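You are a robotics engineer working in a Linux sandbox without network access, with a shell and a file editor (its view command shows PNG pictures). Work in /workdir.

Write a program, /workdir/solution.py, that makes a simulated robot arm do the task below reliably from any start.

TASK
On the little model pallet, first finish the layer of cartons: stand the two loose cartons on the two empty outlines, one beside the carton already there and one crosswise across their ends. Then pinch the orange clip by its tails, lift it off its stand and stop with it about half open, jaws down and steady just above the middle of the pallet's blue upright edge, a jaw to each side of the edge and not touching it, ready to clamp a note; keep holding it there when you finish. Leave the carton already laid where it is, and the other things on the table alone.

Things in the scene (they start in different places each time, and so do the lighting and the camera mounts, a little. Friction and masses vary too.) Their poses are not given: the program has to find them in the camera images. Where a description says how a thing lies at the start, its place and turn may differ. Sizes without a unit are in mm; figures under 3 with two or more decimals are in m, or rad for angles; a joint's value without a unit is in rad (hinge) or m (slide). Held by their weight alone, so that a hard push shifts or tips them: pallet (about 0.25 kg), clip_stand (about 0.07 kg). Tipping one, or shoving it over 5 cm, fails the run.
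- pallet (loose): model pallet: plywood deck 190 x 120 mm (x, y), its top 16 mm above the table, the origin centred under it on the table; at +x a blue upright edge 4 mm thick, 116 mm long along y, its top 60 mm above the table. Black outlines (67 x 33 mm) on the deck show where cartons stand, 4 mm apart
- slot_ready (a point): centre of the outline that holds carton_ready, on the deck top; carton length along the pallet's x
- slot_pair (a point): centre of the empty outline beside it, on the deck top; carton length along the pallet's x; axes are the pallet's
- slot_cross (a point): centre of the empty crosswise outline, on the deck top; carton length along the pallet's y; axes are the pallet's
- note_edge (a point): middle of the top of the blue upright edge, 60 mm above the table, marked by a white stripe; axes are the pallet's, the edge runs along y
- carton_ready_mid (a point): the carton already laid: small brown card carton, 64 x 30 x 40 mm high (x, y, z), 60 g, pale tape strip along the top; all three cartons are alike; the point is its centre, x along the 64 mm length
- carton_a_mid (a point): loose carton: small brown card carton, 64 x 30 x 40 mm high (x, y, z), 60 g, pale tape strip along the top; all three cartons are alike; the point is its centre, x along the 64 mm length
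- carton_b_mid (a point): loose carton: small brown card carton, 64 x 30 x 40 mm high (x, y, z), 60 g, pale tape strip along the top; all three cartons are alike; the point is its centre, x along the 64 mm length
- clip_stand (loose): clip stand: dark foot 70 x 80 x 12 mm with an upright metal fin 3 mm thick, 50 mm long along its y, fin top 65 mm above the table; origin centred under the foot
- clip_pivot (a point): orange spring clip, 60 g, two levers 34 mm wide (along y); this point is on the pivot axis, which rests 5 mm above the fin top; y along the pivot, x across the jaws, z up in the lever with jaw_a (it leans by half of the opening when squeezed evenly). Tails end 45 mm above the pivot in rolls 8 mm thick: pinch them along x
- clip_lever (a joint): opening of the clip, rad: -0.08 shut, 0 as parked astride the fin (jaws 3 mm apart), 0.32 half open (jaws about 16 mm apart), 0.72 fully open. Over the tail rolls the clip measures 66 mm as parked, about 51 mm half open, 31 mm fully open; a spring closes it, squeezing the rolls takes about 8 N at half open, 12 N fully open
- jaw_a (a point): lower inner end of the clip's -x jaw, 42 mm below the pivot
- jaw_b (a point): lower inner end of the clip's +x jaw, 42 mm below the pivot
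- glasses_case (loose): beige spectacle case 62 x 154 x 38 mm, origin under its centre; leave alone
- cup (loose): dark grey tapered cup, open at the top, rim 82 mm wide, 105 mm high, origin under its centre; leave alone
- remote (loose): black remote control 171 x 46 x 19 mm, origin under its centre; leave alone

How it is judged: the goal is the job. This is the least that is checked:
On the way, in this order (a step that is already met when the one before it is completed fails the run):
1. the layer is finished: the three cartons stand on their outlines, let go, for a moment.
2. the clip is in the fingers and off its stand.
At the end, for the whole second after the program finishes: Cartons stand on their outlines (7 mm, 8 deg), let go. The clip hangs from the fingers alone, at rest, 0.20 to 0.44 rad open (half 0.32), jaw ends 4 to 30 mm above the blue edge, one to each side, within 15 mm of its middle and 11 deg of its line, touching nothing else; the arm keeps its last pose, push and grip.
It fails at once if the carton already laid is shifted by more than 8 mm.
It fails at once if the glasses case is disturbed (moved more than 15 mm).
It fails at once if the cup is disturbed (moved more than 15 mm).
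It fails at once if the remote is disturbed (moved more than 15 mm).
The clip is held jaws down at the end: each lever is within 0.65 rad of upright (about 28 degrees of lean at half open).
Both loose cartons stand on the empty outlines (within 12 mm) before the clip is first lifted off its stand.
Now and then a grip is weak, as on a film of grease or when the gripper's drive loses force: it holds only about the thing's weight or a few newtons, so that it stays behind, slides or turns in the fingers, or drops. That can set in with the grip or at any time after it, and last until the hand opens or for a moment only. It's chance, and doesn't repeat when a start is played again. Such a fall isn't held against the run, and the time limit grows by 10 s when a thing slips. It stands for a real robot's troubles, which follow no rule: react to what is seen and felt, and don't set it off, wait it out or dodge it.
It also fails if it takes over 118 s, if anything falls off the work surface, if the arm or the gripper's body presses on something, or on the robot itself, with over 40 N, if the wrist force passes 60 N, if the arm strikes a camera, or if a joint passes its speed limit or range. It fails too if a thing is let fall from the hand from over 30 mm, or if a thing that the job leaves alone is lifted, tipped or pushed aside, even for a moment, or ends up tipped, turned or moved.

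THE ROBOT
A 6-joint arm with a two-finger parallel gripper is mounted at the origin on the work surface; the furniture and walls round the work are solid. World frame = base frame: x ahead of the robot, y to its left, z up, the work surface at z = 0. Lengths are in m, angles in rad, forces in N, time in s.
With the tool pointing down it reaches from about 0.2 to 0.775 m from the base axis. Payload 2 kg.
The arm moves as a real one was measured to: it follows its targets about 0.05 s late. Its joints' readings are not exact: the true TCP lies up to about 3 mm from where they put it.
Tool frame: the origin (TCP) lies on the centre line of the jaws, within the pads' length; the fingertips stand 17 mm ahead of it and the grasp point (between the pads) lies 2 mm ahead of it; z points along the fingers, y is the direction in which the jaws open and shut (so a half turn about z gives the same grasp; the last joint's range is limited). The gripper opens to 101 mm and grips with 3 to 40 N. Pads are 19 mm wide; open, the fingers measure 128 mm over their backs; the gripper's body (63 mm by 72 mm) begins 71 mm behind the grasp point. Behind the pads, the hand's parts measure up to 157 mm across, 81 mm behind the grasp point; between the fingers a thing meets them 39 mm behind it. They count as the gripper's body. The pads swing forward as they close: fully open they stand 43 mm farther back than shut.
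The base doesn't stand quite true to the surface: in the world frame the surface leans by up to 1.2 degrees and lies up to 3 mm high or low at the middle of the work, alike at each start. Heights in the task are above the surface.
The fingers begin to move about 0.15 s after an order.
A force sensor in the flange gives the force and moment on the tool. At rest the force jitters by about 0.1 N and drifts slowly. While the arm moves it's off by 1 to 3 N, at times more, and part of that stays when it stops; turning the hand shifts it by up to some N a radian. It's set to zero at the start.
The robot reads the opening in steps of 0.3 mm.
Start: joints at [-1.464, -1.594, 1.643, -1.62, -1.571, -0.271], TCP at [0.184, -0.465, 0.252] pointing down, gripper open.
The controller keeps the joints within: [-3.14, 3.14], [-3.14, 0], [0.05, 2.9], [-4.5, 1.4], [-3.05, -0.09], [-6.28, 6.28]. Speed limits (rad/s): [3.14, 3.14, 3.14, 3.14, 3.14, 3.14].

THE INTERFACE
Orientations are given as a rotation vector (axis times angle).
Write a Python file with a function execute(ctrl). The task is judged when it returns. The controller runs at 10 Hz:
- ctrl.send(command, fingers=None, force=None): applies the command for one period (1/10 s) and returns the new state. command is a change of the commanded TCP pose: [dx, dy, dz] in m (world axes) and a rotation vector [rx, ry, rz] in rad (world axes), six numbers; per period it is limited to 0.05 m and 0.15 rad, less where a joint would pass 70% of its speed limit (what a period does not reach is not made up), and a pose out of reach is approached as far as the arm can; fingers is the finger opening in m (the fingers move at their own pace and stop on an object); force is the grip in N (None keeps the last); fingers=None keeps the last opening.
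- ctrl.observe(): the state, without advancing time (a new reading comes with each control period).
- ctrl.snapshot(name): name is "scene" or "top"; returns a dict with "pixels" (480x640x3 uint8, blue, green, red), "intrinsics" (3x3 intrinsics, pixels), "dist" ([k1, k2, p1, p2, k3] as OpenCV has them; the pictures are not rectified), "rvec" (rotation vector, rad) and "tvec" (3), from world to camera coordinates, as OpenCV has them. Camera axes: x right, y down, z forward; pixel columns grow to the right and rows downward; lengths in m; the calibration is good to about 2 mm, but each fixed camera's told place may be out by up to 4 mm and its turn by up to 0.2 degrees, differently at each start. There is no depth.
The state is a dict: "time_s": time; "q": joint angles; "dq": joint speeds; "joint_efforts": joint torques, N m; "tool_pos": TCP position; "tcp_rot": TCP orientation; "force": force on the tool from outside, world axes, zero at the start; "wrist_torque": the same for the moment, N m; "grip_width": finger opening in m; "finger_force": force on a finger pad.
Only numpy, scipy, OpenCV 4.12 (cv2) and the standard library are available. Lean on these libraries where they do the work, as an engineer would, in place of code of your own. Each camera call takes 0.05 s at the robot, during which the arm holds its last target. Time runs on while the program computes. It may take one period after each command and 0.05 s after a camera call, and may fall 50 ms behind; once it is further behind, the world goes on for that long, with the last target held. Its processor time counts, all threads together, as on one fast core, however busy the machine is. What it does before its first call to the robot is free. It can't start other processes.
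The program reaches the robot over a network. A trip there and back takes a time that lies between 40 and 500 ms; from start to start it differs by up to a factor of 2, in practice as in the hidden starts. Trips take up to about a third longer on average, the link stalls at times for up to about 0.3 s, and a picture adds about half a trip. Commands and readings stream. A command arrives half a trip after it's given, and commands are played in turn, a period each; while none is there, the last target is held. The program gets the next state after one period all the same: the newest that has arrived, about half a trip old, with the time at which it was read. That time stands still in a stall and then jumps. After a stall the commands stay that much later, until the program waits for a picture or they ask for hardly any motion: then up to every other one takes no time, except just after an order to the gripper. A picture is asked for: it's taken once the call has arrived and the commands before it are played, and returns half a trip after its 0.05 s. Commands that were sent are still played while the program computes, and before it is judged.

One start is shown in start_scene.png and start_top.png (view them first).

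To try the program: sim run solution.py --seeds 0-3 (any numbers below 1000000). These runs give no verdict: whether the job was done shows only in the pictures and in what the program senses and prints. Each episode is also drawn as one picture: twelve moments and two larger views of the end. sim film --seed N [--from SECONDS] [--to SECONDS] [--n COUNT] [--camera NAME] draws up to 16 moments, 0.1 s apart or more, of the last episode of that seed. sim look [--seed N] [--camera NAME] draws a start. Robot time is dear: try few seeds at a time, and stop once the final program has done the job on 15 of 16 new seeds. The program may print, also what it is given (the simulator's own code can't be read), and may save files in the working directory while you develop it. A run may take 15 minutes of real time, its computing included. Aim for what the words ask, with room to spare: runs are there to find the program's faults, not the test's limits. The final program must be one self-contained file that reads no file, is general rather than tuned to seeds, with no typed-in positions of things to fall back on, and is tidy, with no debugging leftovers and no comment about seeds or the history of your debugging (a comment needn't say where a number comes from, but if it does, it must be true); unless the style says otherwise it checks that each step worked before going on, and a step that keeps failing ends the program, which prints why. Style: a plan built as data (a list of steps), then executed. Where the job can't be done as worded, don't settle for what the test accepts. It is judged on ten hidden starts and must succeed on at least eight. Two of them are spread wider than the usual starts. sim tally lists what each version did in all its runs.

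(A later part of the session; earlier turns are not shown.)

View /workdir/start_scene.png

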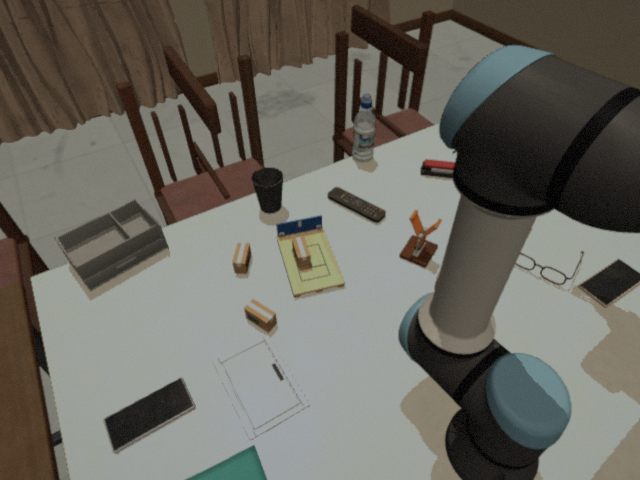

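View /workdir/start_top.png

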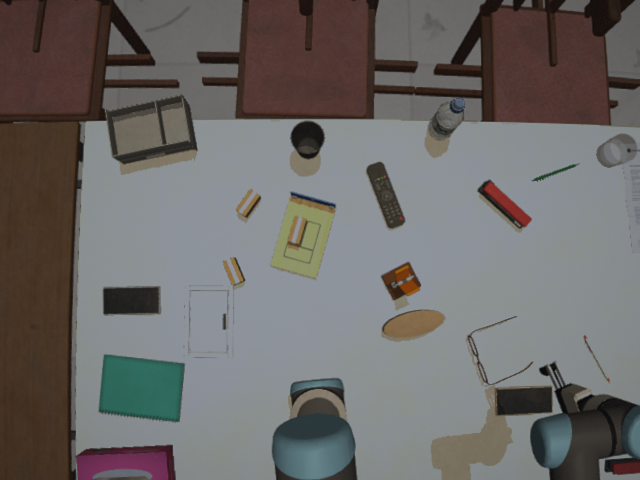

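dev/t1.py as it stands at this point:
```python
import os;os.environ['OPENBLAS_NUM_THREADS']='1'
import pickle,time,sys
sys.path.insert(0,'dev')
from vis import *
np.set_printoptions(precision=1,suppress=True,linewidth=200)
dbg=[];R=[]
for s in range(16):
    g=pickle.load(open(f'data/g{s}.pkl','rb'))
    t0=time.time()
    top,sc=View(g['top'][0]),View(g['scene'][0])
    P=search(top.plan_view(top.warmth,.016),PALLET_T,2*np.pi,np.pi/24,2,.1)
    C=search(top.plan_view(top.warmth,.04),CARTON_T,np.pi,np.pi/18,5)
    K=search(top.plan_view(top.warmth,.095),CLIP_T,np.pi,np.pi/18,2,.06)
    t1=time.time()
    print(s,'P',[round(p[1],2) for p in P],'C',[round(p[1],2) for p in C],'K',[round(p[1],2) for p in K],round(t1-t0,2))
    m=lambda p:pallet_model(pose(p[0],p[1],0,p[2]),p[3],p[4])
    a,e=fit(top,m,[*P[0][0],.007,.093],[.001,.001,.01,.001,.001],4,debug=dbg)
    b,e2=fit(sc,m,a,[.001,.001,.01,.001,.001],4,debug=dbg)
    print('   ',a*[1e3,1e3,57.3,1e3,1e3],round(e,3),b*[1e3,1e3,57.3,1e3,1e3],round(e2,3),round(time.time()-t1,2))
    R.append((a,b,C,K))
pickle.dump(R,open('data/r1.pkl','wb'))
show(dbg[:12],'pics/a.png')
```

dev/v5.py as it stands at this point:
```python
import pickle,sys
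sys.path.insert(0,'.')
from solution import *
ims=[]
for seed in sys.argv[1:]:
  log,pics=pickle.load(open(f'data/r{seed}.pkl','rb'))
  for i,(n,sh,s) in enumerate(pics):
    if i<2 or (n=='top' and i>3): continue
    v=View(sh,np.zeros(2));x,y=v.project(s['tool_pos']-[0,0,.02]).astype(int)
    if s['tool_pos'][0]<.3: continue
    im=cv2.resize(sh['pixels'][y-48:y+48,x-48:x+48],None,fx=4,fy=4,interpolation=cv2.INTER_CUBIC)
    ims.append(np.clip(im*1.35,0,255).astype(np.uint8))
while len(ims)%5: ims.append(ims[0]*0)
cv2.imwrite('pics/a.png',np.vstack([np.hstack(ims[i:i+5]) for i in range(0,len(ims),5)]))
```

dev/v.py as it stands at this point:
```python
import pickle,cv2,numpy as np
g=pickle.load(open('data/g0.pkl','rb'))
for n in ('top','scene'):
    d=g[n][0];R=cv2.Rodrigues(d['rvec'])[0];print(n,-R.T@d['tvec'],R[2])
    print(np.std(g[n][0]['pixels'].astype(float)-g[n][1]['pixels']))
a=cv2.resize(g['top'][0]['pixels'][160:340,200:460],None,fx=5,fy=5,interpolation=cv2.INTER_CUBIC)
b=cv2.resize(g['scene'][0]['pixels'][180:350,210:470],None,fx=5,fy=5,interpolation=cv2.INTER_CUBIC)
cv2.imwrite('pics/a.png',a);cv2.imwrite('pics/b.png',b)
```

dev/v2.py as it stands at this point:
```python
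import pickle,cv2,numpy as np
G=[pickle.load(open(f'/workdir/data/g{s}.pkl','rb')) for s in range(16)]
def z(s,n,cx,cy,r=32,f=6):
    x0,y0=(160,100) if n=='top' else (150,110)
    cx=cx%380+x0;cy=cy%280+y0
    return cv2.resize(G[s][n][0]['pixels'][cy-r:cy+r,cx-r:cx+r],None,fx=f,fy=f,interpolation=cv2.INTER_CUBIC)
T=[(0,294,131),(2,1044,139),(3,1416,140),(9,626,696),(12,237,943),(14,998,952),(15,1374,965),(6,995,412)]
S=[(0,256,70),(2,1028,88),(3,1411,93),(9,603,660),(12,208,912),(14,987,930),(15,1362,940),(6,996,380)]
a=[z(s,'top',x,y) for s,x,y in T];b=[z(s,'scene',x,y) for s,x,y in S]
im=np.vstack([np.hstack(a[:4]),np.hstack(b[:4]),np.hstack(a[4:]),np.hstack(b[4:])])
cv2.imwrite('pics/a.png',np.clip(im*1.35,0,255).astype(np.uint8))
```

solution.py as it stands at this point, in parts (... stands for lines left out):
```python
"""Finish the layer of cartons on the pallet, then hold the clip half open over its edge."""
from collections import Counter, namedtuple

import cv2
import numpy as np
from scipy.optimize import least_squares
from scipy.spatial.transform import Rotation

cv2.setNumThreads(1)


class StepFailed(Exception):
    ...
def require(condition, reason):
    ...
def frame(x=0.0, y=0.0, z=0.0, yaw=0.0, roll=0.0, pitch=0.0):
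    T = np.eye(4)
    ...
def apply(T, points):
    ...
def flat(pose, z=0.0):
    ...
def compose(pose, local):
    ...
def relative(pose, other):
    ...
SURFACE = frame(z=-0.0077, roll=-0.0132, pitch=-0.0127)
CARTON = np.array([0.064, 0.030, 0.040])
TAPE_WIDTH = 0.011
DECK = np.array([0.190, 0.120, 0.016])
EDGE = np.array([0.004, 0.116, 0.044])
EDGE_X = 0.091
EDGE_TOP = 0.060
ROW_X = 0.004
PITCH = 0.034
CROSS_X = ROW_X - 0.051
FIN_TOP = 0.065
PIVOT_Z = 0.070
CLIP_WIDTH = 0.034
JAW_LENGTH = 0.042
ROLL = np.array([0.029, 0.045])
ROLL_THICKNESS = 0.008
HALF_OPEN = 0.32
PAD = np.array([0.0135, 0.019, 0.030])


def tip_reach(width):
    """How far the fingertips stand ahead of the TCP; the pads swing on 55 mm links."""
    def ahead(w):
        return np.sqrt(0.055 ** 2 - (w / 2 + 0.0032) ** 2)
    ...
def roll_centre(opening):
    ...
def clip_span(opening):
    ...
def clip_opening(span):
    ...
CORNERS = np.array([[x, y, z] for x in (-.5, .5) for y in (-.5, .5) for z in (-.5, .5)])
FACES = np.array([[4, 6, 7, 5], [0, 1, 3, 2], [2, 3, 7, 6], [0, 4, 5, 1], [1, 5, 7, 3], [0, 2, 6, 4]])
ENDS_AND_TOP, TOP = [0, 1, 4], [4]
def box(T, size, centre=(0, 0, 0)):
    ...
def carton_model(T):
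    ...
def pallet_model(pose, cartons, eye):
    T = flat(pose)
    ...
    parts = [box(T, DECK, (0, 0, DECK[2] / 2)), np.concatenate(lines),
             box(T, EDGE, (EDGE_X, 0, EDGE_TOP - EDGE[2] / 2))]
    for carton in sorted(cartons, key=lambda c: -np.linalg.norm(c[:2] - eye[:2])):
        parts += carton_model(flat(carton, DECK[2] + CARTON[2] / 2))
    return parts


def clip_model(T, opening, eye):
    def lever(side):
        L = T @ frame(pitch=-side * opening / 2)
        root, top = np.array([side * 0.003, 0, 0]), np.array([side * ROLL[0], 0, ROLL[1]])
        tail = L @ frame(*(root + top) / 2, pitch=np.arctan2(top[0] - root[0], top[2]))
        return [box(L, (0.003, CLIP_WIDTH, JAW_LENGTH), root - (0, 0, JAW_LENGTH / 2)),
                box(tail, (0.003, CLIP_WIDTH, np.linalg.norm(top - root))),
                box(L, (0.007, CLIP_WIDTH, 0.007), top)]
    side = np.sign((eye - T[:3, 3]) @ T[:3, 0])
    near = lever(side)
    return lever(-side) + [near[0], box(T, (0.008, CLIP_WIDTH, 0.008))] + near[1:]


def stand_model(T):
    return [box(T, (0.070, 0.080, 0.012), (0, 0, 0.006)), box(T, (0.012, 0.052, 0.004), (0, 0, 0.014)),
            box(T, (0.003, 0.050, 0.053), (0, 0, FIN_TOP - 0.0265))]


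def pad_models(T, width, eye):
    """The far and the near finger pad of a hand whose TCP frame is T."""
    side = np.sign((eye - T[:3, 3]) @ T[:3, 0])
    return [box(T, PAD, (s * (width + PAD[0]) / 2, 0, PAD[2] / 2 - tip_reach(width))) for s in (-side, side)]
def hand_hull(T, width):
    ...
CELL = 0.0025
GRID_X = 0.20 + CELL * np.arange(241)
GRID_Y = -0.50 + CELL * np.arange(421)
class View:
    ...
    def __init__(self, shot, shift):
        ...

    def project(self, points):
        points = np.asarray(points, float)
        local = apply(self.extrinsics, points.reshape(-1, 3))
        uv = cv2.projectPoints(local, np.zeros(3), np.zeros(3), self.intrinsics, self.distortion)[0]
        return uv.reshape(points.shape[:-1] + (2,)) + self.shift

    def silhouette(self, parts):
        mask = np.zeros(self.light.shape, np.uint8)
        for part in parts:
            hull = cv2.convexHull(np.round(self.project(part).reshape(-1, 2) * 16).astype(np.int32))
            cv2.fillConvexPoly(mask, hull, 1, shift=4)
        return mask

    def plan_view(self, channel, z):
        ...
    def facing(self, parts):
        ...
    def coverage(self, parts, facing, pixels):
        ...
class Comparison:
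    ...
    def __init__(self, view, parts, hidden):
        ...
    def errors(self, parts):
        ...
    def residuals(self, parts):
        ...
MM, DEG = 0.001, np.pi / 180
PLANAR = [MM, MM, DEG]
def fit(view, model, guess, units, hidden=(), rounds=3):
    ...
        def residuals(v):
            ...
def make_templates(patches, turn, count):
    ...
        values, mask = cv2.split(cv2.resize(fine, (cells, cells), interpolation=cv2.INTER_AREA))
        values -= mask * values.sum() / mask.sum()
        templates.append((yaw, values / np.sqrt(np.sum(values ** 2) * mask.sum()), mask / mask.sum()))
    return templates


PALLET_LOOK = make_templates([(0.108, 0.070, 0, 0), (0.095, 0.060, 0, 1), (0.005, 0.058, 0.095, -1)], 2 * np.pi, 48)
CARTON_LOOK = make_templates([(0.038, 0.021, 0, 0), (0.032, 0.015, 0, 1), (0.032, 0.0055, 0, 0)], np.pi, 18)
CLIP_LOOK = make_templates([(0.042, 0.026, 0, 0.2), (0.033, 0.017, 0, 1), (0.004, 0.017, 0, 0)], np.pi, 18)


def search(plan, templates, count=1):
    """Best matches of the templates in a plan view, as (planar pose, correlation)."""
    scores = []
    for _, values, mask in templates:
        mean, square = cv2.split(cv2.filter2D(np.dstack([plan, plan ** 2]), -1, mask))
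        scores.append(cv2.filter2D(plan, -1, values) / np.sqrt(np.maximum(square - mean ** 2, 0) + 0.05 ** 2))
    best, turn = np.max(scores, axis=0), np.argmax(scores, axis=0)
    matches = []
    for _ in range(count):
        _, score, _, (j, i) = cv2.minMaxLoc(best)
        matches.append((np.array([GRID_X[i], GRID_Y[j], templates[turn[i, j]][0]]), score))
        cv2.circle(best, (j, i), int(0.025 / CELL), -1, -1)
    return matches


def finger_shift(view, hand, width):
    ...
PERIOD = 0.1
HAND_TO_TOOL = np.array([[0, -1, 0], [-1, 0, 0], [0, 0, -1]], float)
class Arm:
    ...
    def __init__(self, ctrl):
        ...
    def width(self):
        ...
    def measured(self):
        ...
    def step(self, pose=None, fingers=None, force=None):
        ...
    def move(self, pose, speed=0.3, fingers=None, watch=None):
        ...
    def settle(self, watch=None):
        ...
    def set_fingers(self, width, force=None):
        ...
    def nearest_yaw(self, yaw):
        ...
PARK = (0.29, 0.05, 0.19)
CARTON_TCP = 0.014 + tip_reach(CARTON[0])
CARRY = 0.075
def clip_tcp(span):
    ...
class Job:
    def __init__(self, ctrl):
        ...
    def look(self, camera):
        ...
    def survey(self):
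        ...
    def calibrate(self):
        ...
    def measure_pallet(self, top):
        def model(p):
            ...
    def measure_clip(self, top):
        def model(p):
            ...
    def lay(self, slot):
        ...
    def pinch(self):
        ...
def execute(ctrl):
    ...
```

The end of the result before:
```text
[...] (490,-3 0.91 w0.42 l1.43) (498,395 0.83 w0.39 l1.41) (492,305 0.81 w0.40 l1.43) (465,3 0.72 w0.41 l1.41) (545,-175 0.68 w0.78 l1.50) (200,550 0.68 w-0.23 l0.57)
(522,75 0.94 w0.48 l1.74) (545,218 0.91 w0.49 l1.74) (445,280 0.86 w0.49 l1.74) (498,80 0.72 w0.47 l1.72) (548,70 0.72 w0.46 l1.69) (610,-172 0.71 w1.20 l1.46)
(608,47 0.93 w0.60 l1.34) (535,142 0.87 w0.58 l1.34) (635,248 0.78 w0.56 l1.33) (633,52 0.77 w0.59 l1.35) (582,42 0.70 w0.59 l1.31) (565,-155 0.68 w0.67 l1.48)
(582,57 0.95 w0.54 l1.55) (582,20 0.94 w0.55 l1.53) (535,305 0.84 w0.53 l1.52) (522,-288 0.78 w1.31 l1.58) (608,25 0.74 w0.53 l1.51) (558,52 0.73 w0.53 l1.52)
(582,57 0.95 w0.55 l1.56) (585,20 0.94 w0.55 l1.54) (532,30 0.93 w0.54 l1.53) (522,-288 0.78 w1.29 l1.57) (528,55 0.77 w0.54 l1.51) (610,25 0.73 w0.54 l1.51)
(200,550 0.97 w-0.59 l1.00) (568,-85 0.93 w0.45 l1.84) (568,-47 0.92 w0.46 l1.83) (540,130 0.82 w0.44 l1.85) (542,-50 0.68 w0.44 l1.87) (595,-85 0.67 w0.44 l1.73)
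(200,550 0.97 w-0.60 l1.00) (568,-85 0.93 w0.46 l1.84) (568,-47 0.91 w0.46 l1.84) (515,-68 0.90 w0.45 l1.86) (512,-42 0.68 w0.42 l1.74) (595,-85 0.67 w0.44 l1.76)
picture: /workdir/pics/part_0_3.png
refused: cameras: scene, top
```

```bash
cd /workdir; python3 - <<'E'
t=open('solution.py').read()
t=t.replace("PAD = np.array([0.0135,","PAD = np.array([0.0125,")
t=t.replace("from scipy.optimize import","from scipy.ndimage import uniform_filter1d\nfrom scipy.optimize import")
a=t.index("def clip_model");b=t.index("def stand_model")
t=t[:a]+'''def clip_model(T, opening, eye):
    """Far lever, near jaw, hinge, near tail; the hinge is part number HINGE."""
    def lever(side):
        L = T @ frame(pitch=-side * opening / 2)
        root, jaw, roll = np.array([[0.0055, 0, 0], [0.003, 0, -JAW_LENGTH], [ROLL[0], 0, ROLL[1]]]) * (side, 1, 1)
        plates = [box(L @ frame(*(root + end) / 2, pitch=np.arctan((end - root)[0] / end[2])),
                      (0.003, CLIP_WIDTH, np.linalg.norm(end - root))) for end in (jaw, roll)]
        return plates + [box(L, (0.007, CLIP_WIDTH, 0.007), roll)]
    side = np.copysign(1, (eye - T[:3, 3]) @ T[:3, 0])
    near = lever(side)
    return lever(-side) + [near[0], box(T, (0.008, CLIP_WIDTH, 0.008))] + near[1:]


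HINGE = 4


'''+t[b:]
a=t.index("CARTON_LOOK =");b=t.index("CLIP_LOOK =")
t=t[:a]+"CARTON_LOOK = make_templates([(0.032, 0.015, 0, 1), (0.032, 0.0055, 0, 0)], np.pi, 18)\n"+t[b:]
a=t.index("        matches.append(");
t=t[:a]+'''        yaw = templates[turn[i, j]][0]
        matches.append((np.array([GRID_X[i], GRID_Y[j], yaw]), score))
        cv2.ellipse(best, ((j, i), (0.048 / CELL, 0.090 / CELL), -np.degrees(yaw)), -1, -1)
    return matches


def shows_tape(view, T):
    """Whether a pale strip between two brown ones runs along the top of a carton at T."""
    along = np.linspace(-0.025, 0.025, 9)
    strips = apply(T, [[(x, y, CARTON[2] / 2) for x in along] for y in (0, -0.0105, 0.0105)])
    warmth, light = (np.median(view.sample(channel, strips), axis=1) for channel in (view.warmth, view.light))
    return warmth[1:].min() - warmth[0] > 0.2 and light[0] > 1.1 * light[1:].max()


def finger_shift(view, hand, width):
    """Pixel offset between where the pads are seen and where the joints put them."""
    pads, hull = pad_models(hand, width, view.eye), hand_hull(hand, width)
    mask, reach = view.silhouette(pads), 8
    x, y, w, h = cv2.boundingRect(mask)
    window = np.s_[y - 3:y + h + 3, x - 3:x + w + 3]
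    area = np.log(view.light[y - 3 - reach:y + h + 3 + reach, x - 3 - reach:x + w + 3 + reach] + 0.08)
    scores = cv2.matchTemplate(area, 1 - mask[window].astype(np.float32), cv2.TM_CCOEFF_NORMED,
                               mask=1 - view.silhouette(hull)[window])
    _, score, _, peak = cv2.minMaxLoc(np.nan_to_num(scores, posinf=0, neginf=0))
    require(score > 0.65, "the fingers are not seen clearly")
    view.shift = view.shift + np.subtract(peak, reach)
    across = view.extrinsics[:2, :3]
    offset, error = fit(view, lambda p: [pad + p @ across for pad in pads], [0, 0], [MM, MM], hull)
    centre = np.mean(pads, axis=(0, 1, 2))
    print("fingers", view.shift.round(2), offset, round(score, 2), round(error, 3))
    return view.shift + view.project(centre + offset @ across) - view.project(centre)


def held_clip(hand, width, seat):
    """Frame and opening of a clip that sits in the fingers at (y, z, swing, lean) off its ideal seat."""
    y, z, swing, lean = seat
    opening = clip_opening((width - ROLL_THICKNESS) / np.cos(lean) + ROLL_THICKNESS)
    rolls = hand @ frame(0, y, z + PAD[2] / 2 - tip_reach(width), roll=swing) @ frame(pitch=lean)
    return rolls @ frame(z=-roll_centre(opening)[1]), opening


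class ClipSighting:
    """The orange in a picture of the hand, to compare with a clip seated in it."""

    def __init__(self, view, hand, width):
        self.view, self.hand, self.width = view, hand, width
        x, y = view.project(held_clip(hand, width, np.zeros(4))[0][:3, 3]).astype(int)
        rows, cols = np.mgrid[y - 32:y + 33, x - 30:x + 31]
        self.pixels = np.c_[cols.ravel(), rows.ravel(), np.ones(rows.size)].astype(np.float32)
        self.clear = view.silhouette(hand_hull(hand, width))[rows, cols] == 0
        warmth = cv2.GaussianBlur(view.warmth, (0, 0), 0.5)[rows, cols]
        self.orange = np.clip((warmth / np.percentile(warmth, 98) - 0.5) / 0.3, 0, 1)

    def difference(self, seat, offset, blur):
        hand = self.hand @ frame(x=offset)
        far, near = pad_models(hand, self.width, self.view.eye)
        parts = clip_model(*held_clip(hand, self.width, seat), self.view.eye) + [near]
        facing = self.view.facing(parts)
        cover, _ = self.view.coverage(parts, facing, self.pixels)
        is_orange = [i not in (HINGE, len(parts) - 1) for i in range(len(parts))]
        drawn = cover[np.repeat(is_orange, [f.sum() for f in facing])].sum(axis=0).reshape(self.orange.shape)
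        return cv2.GaussianBlur((drawn - self.orange) * self.clear, (0, 0), blur).ravel()


def fit_seat(sightings, seat):
    """How the clip sits in the fingers, and the share of its outline that is left unexplained."""
    units, priors = np.array([MM, MM, DEG, DEG, MM]), np.array([0.3, 0.05, 0.1, 0.03, 0.5])
    v = np.r_[seat, 0] / units
    for blur in (5, 2, 0.8):
        def residuals(v):
            p = (v - 100) * units
            return np.concatenate([s.difference(p[:4], p[4], blur) for s in sightings] + [priors * (v - 100) / blur])
        v = least_squares(residuals, v + 100, diff_step=0.002, max_nfev=5, ftol=1e-2).x - 100
    p, last = v * units, sightings[-1]
    misfit = np.sum(last.difference(p[:4], p[4], 0.8) ** 2) / np.sum(last.orange * last.clear)
    print("seat", v.round(1), round(misfit, 3))
    return p[:4], misfit


# ---------------------------------------------------------------- arm

PERIOD = 0.1
TURN_SPEED = 1.1
BUMP_FORCE = 12.0
HAND_TO_TOOL = np.array([[0, -1, 0], [-1, 0, 0], [0, 0, -1]], float)


class Arm:
    """Moves the hand, posed as (x, y, z, yaw, roll) in table axes; its x is the pinching axis."""

    def __init__(self, ctrl):
        self.ctrl = ctrl
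        self.state = ctrl.observe()
        self.target = self.measured(0.0)
        self.rest_force = self.state["force"]

    @property
    def width(self):
        return self.state["grip_width"]

    @property
    def push(self):
        """Change of the wrist force since the hand was last at rest."""
        return self.state["force"] - self.rest_force

    def measured(self, near_yaw):
        turn = SURFACE[:3, :3].T @ Rotation.from_rotvec(self.state["tcp_rot"]).as_matrix() @ HAND_TO_TOOL.T
        yaw, _, roll = Rotation.from_matrix(turn).as_euler("ZYX")
        return np.r_[apply(np.linalg.inv(SURFACE), self.state["tool_pos"]), np.unwrap([near_yaw, yaw])[1], roll]

    def nearest_yaw(self, yaw):
        """The equivalent of yaw, give or take half turns, that is quickest to reach."""
        options = yaw % np.pi + np.pi * np.arange(-2, 3)
        options = options[abs(options - np.pi / 2) < 3.5]
        return options[np.argmin(abs(options - self.target[3]))]

    def at_height(self, z):
        return np.r_[self.target[:2], z, self.target[3:]]

    def step(self, pose=None, fingers=None, force=None):
        """One control period, ending at pose."""
        pose = self.target if pose is None else pose
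        old, new = SURFACE @ frame(*self.target), SURFACE @ frame(*pose)
        turn = Rotation.from_matrix(new[:3, :3] @ old[:3, :3].T).as_rotvec()
        self.state = self.ctrl.send(np.r_[new[:3, 3] - old[:3, 3], turn], fingers=fingers, force=force)
        self.target = pose

    def move(self, *legs, fingers=None, watch=None):
        """Follow (pose, speed) legs with rounded corners; watch is called every period."""
        poses = np.array([self.target] + [pose for pose, _ in legs])
        changes = np.diff(poses, axis=0)
        durations = np.maximum(np.linalg.norm(changes[:, :3], axis=1) / [speed for _, speed in legs],
                               np.linalg.norm(changes[:, 3:], axis=1) / TURN_SPEED)
        knots = np.r_[0, np.cumsum(durations + 1e-6)]
        times = np.arange(-PERIOD, knots[-1] + 3 * PERIOD, PERIOD)
        path = np.column_stack([np.interp(times, knots, column) for column in poses.T])
        for _ in range(2):
            path = uniform_filter1d(path, 3, axis=0, mode="nearest")
        for pose in path:
            self.step(pose, fingers)
            fingers = None
            if watch:
                watch()

    def settle(self, watch=None):
        """Wait until the hand is reported at rest on its target."""
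        goal = self.target
        for _ in range(2):
            for _ in range(18):
                self.step()
                if watch:
                    watch()
                error = abs(self.measured(goal[3]) - goal)
                if error[:3].max() < 0.6 * MM and error[3:].max() < 0.3 * DEG and abs(self.state["dq"]).max() < 0.03:
                    return
            self.target = self.measured(goal[3])
            self.move((goal, 0.05), watch=watch)
        raise StepFailed("the arm does not reach its target")

    def tare(self):
        self.rest_force = self.state["force"]

    def no_bump(self):
        require(np.linalg.norm(self.push) < BUMP_FORCE, "the hand ran into something")

    def set_fingers(self, width, force=None, stop_at=None):
        """Order an opening and wait until the fingers are there, or have come to rest near stop_at."""
        self.step(fingers=width, force=force)
        for _ in range(20):
            before = self.state
            self.step()
            still = self.state["time_s"] > before["time_s"] and self.width == before["grip_width"]
            if abs(self.width - width) < MM or (stop_at and still and abs(self.width - stop_at) < 3 * MM):
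                return


# ---------------------------------------------------------------- the job

PARK = (0.29, 0.05, 0.19)
HOVER = 0.11
CARRY = 0.064
LANE_X, LANE_MOUTH = -0.068, 0.090
STAND_OFF = 0.012
CLIP_CARRY = 0.115
JAW_GAP = 0.015

Carton = namedtuple("Carton", "pose base")


def clip_tcp(span):
    """Height of the TCP above the pivot of a clip pinched in the middle of the pads."""
    return roll_centre(clip_opening(span))[1] - PAD[2] / 2 + tip_reach(span)


class Job:
    """What is known of the table, and the steps that change it."""

    def __init__(self, ctrl):
        self.ctrl, self.arm = ctrl, Arm(ctrl)
        self.shifts = {"top": np.zeros(2), "scene": np.zeros(2)}
        self.first_views, self.spots = {}, []
        self.pallet = self.clip = None
        self.cartons, self.slots = [], {}
        self.held_at = None
        self.seat, self.profile = np.zeros(4), None
        self.surveyed = False

    # ---- looking

    def look(self, camera):
        self.arm.step()
        view = View(self.ctrl.snapshot(camera), self.shifts[camera])
        self.arm.state = self.ctrl.observe()
        return view

    def photograph(self):
        """Picture the table before the arm is over it, and rank spots with a light backdrop."""
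        self.first_views = {camera: self.look(camera) for camera in self.shifts}
        spots = np.stack(np.meshgrid(np.arange(0.42, 0.61, 0.03), np.arange(-0.03, 0.22, 0.03), 0.15), -1).reshape(-1, 3)
        cost = np.linalg.norm(spots - spots.mean(axis=0), axis=1)
        for view in self.first_views.values():
            cost += 3 * view.sample(cv2.blur((view.light < 0.6).astype(np.float32), (45, 45)), spots[None])[0]
        self.spots = list(spots[np.argsort(cost)][::4])

    def calibrate(self):
        """Show the fingers to both cameras, so that what they see agrees with where the arm goes."""
        arm, spot = self.arm, self.spots.pop(0)
        ray = spot - self.first_views["scene"].eye
        arm.move((np.r_[spot, np.arctan2(ray[1], ray[0]) + np.pi / 2, 0.75], 0.35), fingers=0.05)
        arm.settle()
        self.shifts = {camera: finger_shift(self.look(camera), frame(*arm.target), arm.width) for camera in self.shifts}

    def locate(self):
        top = self.first_views["top"]
        top.shift = self.shifts["top"]
        (self.pallet, score), = search(top.plan_view(top.warmth, DECK[2]), PALLET_LOOK)
        require(score > 0.7, "the pallet is not found")
        (self.clip, score), = search(top.plan_view(top.warmth, 0.095), CLIP_LOOK)
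        require(score > 0.6, "the clip is not found")
        self.measure(top)
        laid = [relative(self.pallet, c.pose) for c in self.cartons if c.base > 0]
        require(len(self.cartons) == 3 and len(laid) == 1, "one laid and two loose cartons are not found")
        side = np.sign(laid[0][1])
        self.slots = {"ready": np.array([ROW_X, side * PITCH / 2, 0]), "pair": np.array([ROW_X, -side * PITCH / 2, 0]),
                      "cross": np.array([CROSS_X, 0, np.pi / 2])}

    def measure(self, top):
        """Update the poses of the clip, the pallet and every upright carton from a clear top view."""
        def parked_clip(p):
            return stand_model(flat(compose(p[:3], [0, p[3], 0]))) + clip_model(flat(p, PIVOT_Z), 0, top.eye)
        p, clip_error = fit(top, parked_clip, np.r_[self.clip, 0], PLANAR + [MM], rounds=4)
        self.clip = p[:3]

        on_deck, self.cartons = [], []
        for pose, score in search(top.plan_view(abs(top.warmth), CARTON[2]), CARTON_LOOK, 6):
            if score < 0.7 or np.linalg.norm(pose[:2] - self.clip[:2]) < 0.045 or not shows_tape(top, flat(pose, CARTON[2] / 2)):
                continue
            if np.all(abs(relative(self.pallet, pose)[:2]) < DECK[:2] / 2 + 0.005):
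                pose[:2] += (top.eye[:2] - pose[:2]) * DECK[2] / top.eye[2]
                on_deck.append(pose)
            else:
                pose, _ = fit(top, lambda p: carton_model(flat(p, CARTON[2] / 2)), pose, PLANAR)
                self.cartons.append(Carton(pose, 0.0))
        p, error = fit(top, lambda p: pallet_model(p[:3], p[3:].reshape(-1, 3), top.eye),
                   np.concatenate([self.pallet] + on_deck), PLANAR * (1 + len(on_deck)), rounds=4)
        self.pallet = p[:3]
        self.cartons += [Carton(pose, DECK[2]) for pose in p[3:].reshape(-1, 3)]
        self.surveyed = True
        print("t", self.arm.state["time_s"], "pallet", (self.pallet / PLANAR).round(1), round(error, 3), "clip", (self.clip / PLANAR).round(1), round(clip_error, 3),
              [(relative(self.pallet, c.pose) / PLANAR).round(1).tolist() for c in self.cartons])

    def survey(self):
        """Take the hand out of the top camera's way and measure the table again."""
        if self.surveyed:
            return
        arm = self.arm
        above = arm.at_height(max(arm.target[2], HOVER))
        arm.move((above, 0.15), (np.r_[PARK, above[3], 0], 0.3))
        self.measure(self.look("top"))

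    def standing_on(self, slot):
        """The carton that stands on an outline, or None."""
        for carton in self.cartons:
            error = relative(compose(self.pallet, self.slots[slot]), carton.pose)
            if np.linalg.norm(error[:2]) < 5 * MM and abs(error[2]) < 5 * DEG:
                return carton
        return None

    # ---- cartons

    def on_pallet(self, x, y, z, yaw):
        """Hand pose over a point given in the pallet's axes."""
        return np.r_[compose(self.pallet, [x, y, 0])[:2], z, yaw, 0]

    def carton_held(self):
        require(abs(self.arm.width - CARTON[0]) < 4 * MM, "the carton slipped out of the fingers")
        self.arm.no_bump()

    def pick_carton(self, slot):
        if self.standing_on(slot):
            return
        arm = self.arm
        placed = [self.standing_on(name) for name in self.slots]
        loose = [c for c in self.cartons if not any(c is other for other in placed)]
        require(loose, "no upright loose carton is seen")
        lane = compose(self.pallet, [LANE_X, 0, 0])[:2]
        carton = min(loose, key=lambda c: np.linalg.norm(c.pose[:2] - lane))
        self.surveyed = False
        held_at = 0.014 + tip_reach(CARTON[0])
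        grasp = np.r_[carton.pose[:2], carton.base + held_at, arm.nearest_yaw(carton.pose[2]), 0]
        arm.tare()
        arm.move((np.r_[grasp[:2], HOVER, grasp[3:]], 0.3), (grasp + [0, 0, 0.035, 0, 0], 0.15), (grasp, 0.07),
                 fingers=0.080, watch=arm.no_bump)
        arm.settle(arm.no_bump)
        arm.set_fingers(0.054, 10, stop_at=CARTON[0])
        self.held_at = held_at
        print("grip", arm.width, arm.state["finger_force"], arm.state["time_s"])
        self.carton_held()
        arm.move((arm.at_height(CARRY + held_at), 0.12), watch=self.carton_held)

    def place_carton(self, slot):
        """Carry round the laid cartons, not over them; lower it clear of them, then move it up to them."""
        if self.held_at is None:
            return
        arm, (x, y, turn) = self.arm, self.slots[slot]
        outward = np.array([0, np.sign(y)] if slot == "pair" else [-1, 0])
        aside, final = ((x, y) + outward * gap for gap in (STAND_OFF, 0.5 * MM))
        yaw = arm.nearest_yaw(self.pallet[2] + turn)
        high, low = CARRY + self.held_at, DECK[2] + self.held_at
        start = relative(self.pallet, arm.target[[0, 1, 3]])
        route = [(LANE_X, aside[1]), aside]
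        if abs(start[1]) > LANE_MOUTH and start[0] > LANE_X:
            route.insert(0, (LANE_X, np.sign(start[1]) * LANE_MOUTH))
        arm.move(*[(self.on_pallet(*point, high, yaw), 0.2) for point in route], watch=self.carton_held)
        arm.tare()
        arm.move((arm.at_height(low + 0.015), 0.08), (arm.at_height(low + 1.5 * MM), 0.03), watch=self.carton_held)
        arm.settle(self.carton_held)
        print("low", arm.push.round(1), arm.state["time_s"])
        require(arm.push[2] < 5, "the carton has shifted in the fingers")
        arm.move((self.on_pallet(*final, low + 1.5 * MM, yaw), 0.03), (self.on_pallet(*final, low + 0.5 * MM, yaw), 0.01),
                 watch=self.carton_held)
        self.let_go(CARTON[0] + 0.012)
        print("released", arm.push.round(1), arm.state["time_s"])

    def let_go(self, opening):
        self.arm.set_fingers(opening)
        require(self.arm.width > opening - 2 * MM, "the fingers do not open")
        self.held_at = None

    def check_outlines(self, *slots):
        self.survey()
        for slot in slots:
            require(self.standing_on(slot), f"no carton stands on the {slot} outline")

    def recover_carton(self):
        if self.held_at is not None:
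            self.let_go(CARTON[0] + 0.012)
        self.survey()

    # ---- clip

    def clip_held(self):
        arm = self.arm
        require(arm.state["finger_force"] > 1, "the clip slipped out of the fingers")
        arm.no_bump()

    def pinch_clip(self):
        """Squeeze the tails slowly; the hand rises as the rolls rise and the pads swing forward."""
        arm = self.arm
        parked, half = clip_span(0), clip_span(HALF_OPEN)
        self.surveyed = False
        grasp = np.r_[self.clip[:2], PIVOT_Z + clip_tcp(parked), arm.nearest_yaw(self.clip[2]), 0]
        arm.tare()
        arm.move((grasp + [0, 0, 0.07, 0, 0], 0.3), (grasp + [0, 0, 0.03, 0, 0], 0.12), (grasp, 0.06), fingers=0.084, watch=arm.no_bump)
        arm.settle(arm.no_bump)
        spans = np.r_[[parked + 0.004] * 2, np.linspace(parked + 0.004, half, 12), half]
        for order, now in zip(spans[1:], spans):
            arm.step(arm.at_height(PIVOT_Z + clip_tcp(min(now, parked))), fingers=order, force=25)
        arm.set_fingers(half)
        print("pinch", arm.width, arm.state["finger_force"], arm.state["time_s"])
        require(abs(arm.width - half) < 3 * MM, "the fingers do not squeeze the clip open")
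        self.clip_held()

    def lift_clip(self):
        arm = self.arm
        top = CLIP_CARRY + JAW_LENGTH + clip_tcp(clip_span(HALF_OPEN))
        arm.move((arm.at_height(top), 0.1), watch=self.clip_held)

    def sight_clip(self):
        view = self.look("scene")
        self.clip_held()
        return ClipSighting(view, frame(*self.arm.target), self.arm.width)

    def inspect_clip(self):
        """Over the edge, turn the clip's profile to the scene camera to see how it hangs."""
        arm = self.arm
        pose = self.on_pallet(EDGE_X, 0, arm.target[2], 0)
        ray = pose[:2] - self.first_views["scene"].eye[:2]
        pose[3] = arm.nearest_yaw(np.arctan2(ray[1], ray[0]) + np.pi / 2 - 0.2)
        arm.move((pose, 0.2), watch=self.clip_held)
        self.profile = self.sight_clip()
        self.seat, misfit = fit_seat([self.profile], np.zeros(4))

    def present_clip(self):
        arm = self.arm
        yaw = arm.nearest_yaw(self.pallet[2])
        pose = self.on_pallet(EDGE_X, 0, EDGE_TOP + JAW_GAP + JAW_LENGTH + clip_tcp(arm.width), yaw)
        arm.move((np.r_[pose[:2], arm.target[2], pose[3:]], 0.1), (pose, 0.08), watch=self.clip_held)
        sighting = self.sight_clip()
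        self.seat, misfit = fit_seat([self.profile, sighting], self.seat)
        arm.settle(self.clip_held)
        print("end", arm.width, arm.state["finger_force"], arm.state["time_s"])

    def recover_clip(self):
        self.look("scene")
        self.let_go(0.084)
        self.survey()


# ---------------------------------------------------------------- the plan

Step = namedtuple("Step", "name action args recovery resume", defaults=((), None, None))
TRIES = 3

PLAN = [
    Step("photograph", Job.photograph),
    Step("calibrate", Job.calibrate, (), None, "calibrate"),
    Step("locate", Job.locate),
    Step("pick pair", Job.pick_carton, ("pair",), Job.recover_carton, "pick pair"),
    Step("place pair", Job.place_carton, ("pair",), Job.recover_carton, "pick pair"),
    Step("check pair", Job.check_outlines, ("ready", "pair"), None, "pick pair"),
    Step("pick cross", Job.pick_carton, ("cross",), Job.recover_carton, "pick cross"),
    Step("place cross", Job.place_carton, ("cross",), Job.recover_carton, "pick cross"),
    Step("check layer", Job.check_outlines, ("ready", "pair", "cross"), None, "pick pair"),
    Step("pinch clip", Job.pinch_clip, (), Job.recover_clip, "pinch clip"),
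    Step("lift clip", Job.lift_clip, (), Job.recover_clip, "pinch clip"),
    Step("inspect clip", Job.inspect_clip),
    Step("present clip", Job.present_clip),
]


def execute(ctrl):
    job, failures, index = Job(ctrl), Counter(), 0
    names = [step.name for step in PLAN]
    while index < len(PLAN):
        step = PLAN[index]
        try:
            step.action(job, *step.args)
            index += 1
        except StepFailed as failure:
            failures[step.name] += 1
            print(f"{job.arm.state['time_s']:.1f} s: '{step.name}' failed: {failure}")
            if step.resume is None or failures[step.name] >= TRIES:
                print(f"giving up: {failure}")
                return
            if step.recovery:
                step.recovery(job)
            index = names.index(step.resume)
    print("done")
'''
t=t.replace('''    def silhouette(self''','''    def sample(self, channel, points):
        return cv2.remap(channel, self.project(points).astype(np.float32), None, cv2.INTER_LINEAR)

    def silhouette(self''')
open('solution.py','w').write(t)
E
cat > dev/t5.py <<'E'
import os;os.environ['OPENBLAS_NUM_THREADS']='1'
import pickle,time,sys
sys.path.insert(0,'.');sys.path.insert(0,'dev')
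from solution import *
np.set_printoptions(precision=2,suppress=True,linewidth=200)
class C:
    def __init__(s,st): s.st=st
    def observe(s): return s.st
def hand(s): return frame(*Arm(C(s)).target),s['grip_width']
ims=[]
for seed in (2,3):
    log,pics=pickle.load(open(f'data/r{seed}.pkl','rb'))
    sh={n:finger_shift(View(p,np.zeros(2)),*hand(s)) for n,p,s in pics[2:4]}
    S=[ClipSighting(View(p,sh[n]),*hand(s)) for n,p,s in pics[-3:]]
    t=time.time();q,_=fit_seat(S[:1],np.zeros(4));print(time.time()-t);fit_seat(S[:1],[0,.01,.1,.3]);fit_seat(S[:1],[0,.012,-.1,-.3]);q,_=fit_seat(S[::2],q);fit_seat(S[2:],q)
    ims.append(np.hstack([np.hstack([s.orange,.5+.5*s.difference(q,0,.3).reshape(s.orange.shape)]) for s in S]))
cv2.imwrite('pics/a.png',cv2.resize(np.clip(np.vstack(ims)*255,0,255).astype(np.uint8),None,fx=4,fy=4,interpolation=0))
for s in range(16):
    g=pickle.load(open(f'data/g{s}.pkl','rb'));j=Job(C(g['state']));j.first_views={'top':View(g['top'][0],np.zeros(2))};j.locate()
E
python3 dev/t5.py
```

View /workdir/pics/a.png

```text
fingers [ 1. -3.] [-0.  0.] 0.87 0.037
fingers [-2.  0.] [0. 0.] 0.89 0.043
seat [-0.4 -2.6 -1.4 -1.6 -0.8] 0.071
0.19759321212768555
seat [-0.4 -2.6 -1.4 -1.6 -0.8] 0.071
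seat [-0.4 -2.6 -1.4 -1.6 -0.8] 0.071
seat [-1.1 -1.1 -1.8 -2.2 -1. ] 0.032
seat [-2.1 -3.2 -2.8 -5.  -0.5] 0.021
fingers [ 2. -2.] [0. 0.] 0.87 0.067
fingers [ 0. -3.] [-0.  0.] 0.78 0.041
seat [-0.4  2.5  3.8  1.   0.8] 0.266
0.2970113754272461
seat [-0.5 -1.   0.5 -0.5 -0.2] 0.238
seat [0.1 8.  7.  2.4 1.8] 0.319
seat [-1.2  0.3 -0.9 -2.  -0.8] 0.064
seat [-2.  -3.3 -2.8 -6.5 -0.9] 0.048
t 0.0 pallet [583.2 119.3   3.1] 0.082 clip [ 565.2 -295.7   -1.9] 0.063 [[-128.6, 115.0, -11.8], [74.3, 155.9, 20.2], [3.5, 16.7, -1.0]]
t 0.0 pallet [607.1 -22.7  15.4] 0.067 clip [ 601.5 -266.     7.8] 0.057 [[-95.5, 285.1, -14.0], [94.6, 198.2, 88.4], [3.3, 16.4, -0.0]]
t 0.0 pallet [577.7  39.3   7.6] 0.104 clip [ 522.  -288.7   21.3] 0.054 [[-114.4, 156.2, 43.0], [-6.3, 269.8, -79.8], [4.1, 17.0, 1.1]]
t 0.0 pallet [562.5 -64.7   2.9] 0.041 clip [ 519.1 -266.3  136.6] 0.063 [[121.8, 294.6, 87.7], [-11.9, 195.4, -46.1], [3.1, 17.0, -0.7]]
t 0.0 pallet [528.7  69.2 345.4] 0.045 clip [ 513.5 -321.1   -1.5] 0.068 [[-124.7, 134.7, 72.1], [-85.1, 302.9, -22.6], [4.2, 16.5, -0.7]]
t 0.0 pallet [618.8  10.9   7.3] 0.06 clip [ 490.8 -364.5  139.8] 0.067 [[60.8, 243.7, 81.0], [-78.8, 333.2, -86.4], [4.9, 16.4, 1.0]]
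t 0.0 pallet [606.1 -19.1 355.8] 0.057 clip [ 549.7 -177.6   36.9] 0.05 [[-162.8, 383.2, -27.9], [-176.0, 235.2, 18.8], [4.9, 16.9, -0.1]]
t 0.0 pallet [571.1  75.3 350.8] 0.052 clip [ 563.  -172.1  167.1] 0.062 [[-92.4, 143.4, -79.5], [-156.5, 244.0, 55.1], [3.1, 17.0, 0.8]]
t 0.0 pallet [622.7  65.5   8.3] 0.061 clip [ 458.6 -365.9  171.4] 0.078 [[-151.6, 198.2, -11.2], [35.9, 152.0, -11.3], [3.4, 16.7, 1.0]]
t 0.0 pallet [633.7  -2.6  15.6] 0.074 clip [ 546.8 -176.2  146. ] 0.059 [[81.5, 272.3, -33.5], [-16.1, 231.4, 9.1], [4.0, 17.1, 0.3]]
t 0.0 pallet [570.4 -59.5 346.8] 0.056 clip [ 486.8 -334.8  164.5] 0.054 [[-34.3, 275.4, 52.6], [-221.7, 367.3, -63.7], [3.5, 15.8, -0.2]]
t 0.0 pallet [ 472.4 -106.6  344. ] 0.099 clip [ 546.3 -293.4   13.6] 0.061 [[-156.8, 446.6, -83.9], [-45.9, 221.3, -32.0], [3.8, 17.5, -0.6]]
t 0.0 pallet [471.6 -17.9 348.9] 0.05 clip [ 629.8 -176.5    0.1] 0.065 [[-24.7, 335.0, 88.5], [63.5, 282.8, -24.4], [3.6, 16.3, -0.8]]
t 0.0 pallet [479.7 -18.  351.8] 0.052 clip [ 543.6 -172.    17. ] 0.05 [[-39.2, 410.4, -10.1], [-34.5, 323.9, -58.0], [4.0, 17.4, -1.4]]
t 0.0 pallet [513.5  59.1 348.8] 0.067 clip [ 610.3 -172.    43.3] 0.063 [[0.8, 161.7, -7.8], [-108.9, 203.1, -10.5], [4.1, 16.3, 0.4]]
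t 0.0 pallet [606.3  30.8  13.8] 0.052 clip [ 561.7 -152.1    2. ] 0.056 [[-42.2, 125.2, -26.8], [82.0, 207.9, 61.2], [3.2, 16.3, -0.7]]
```

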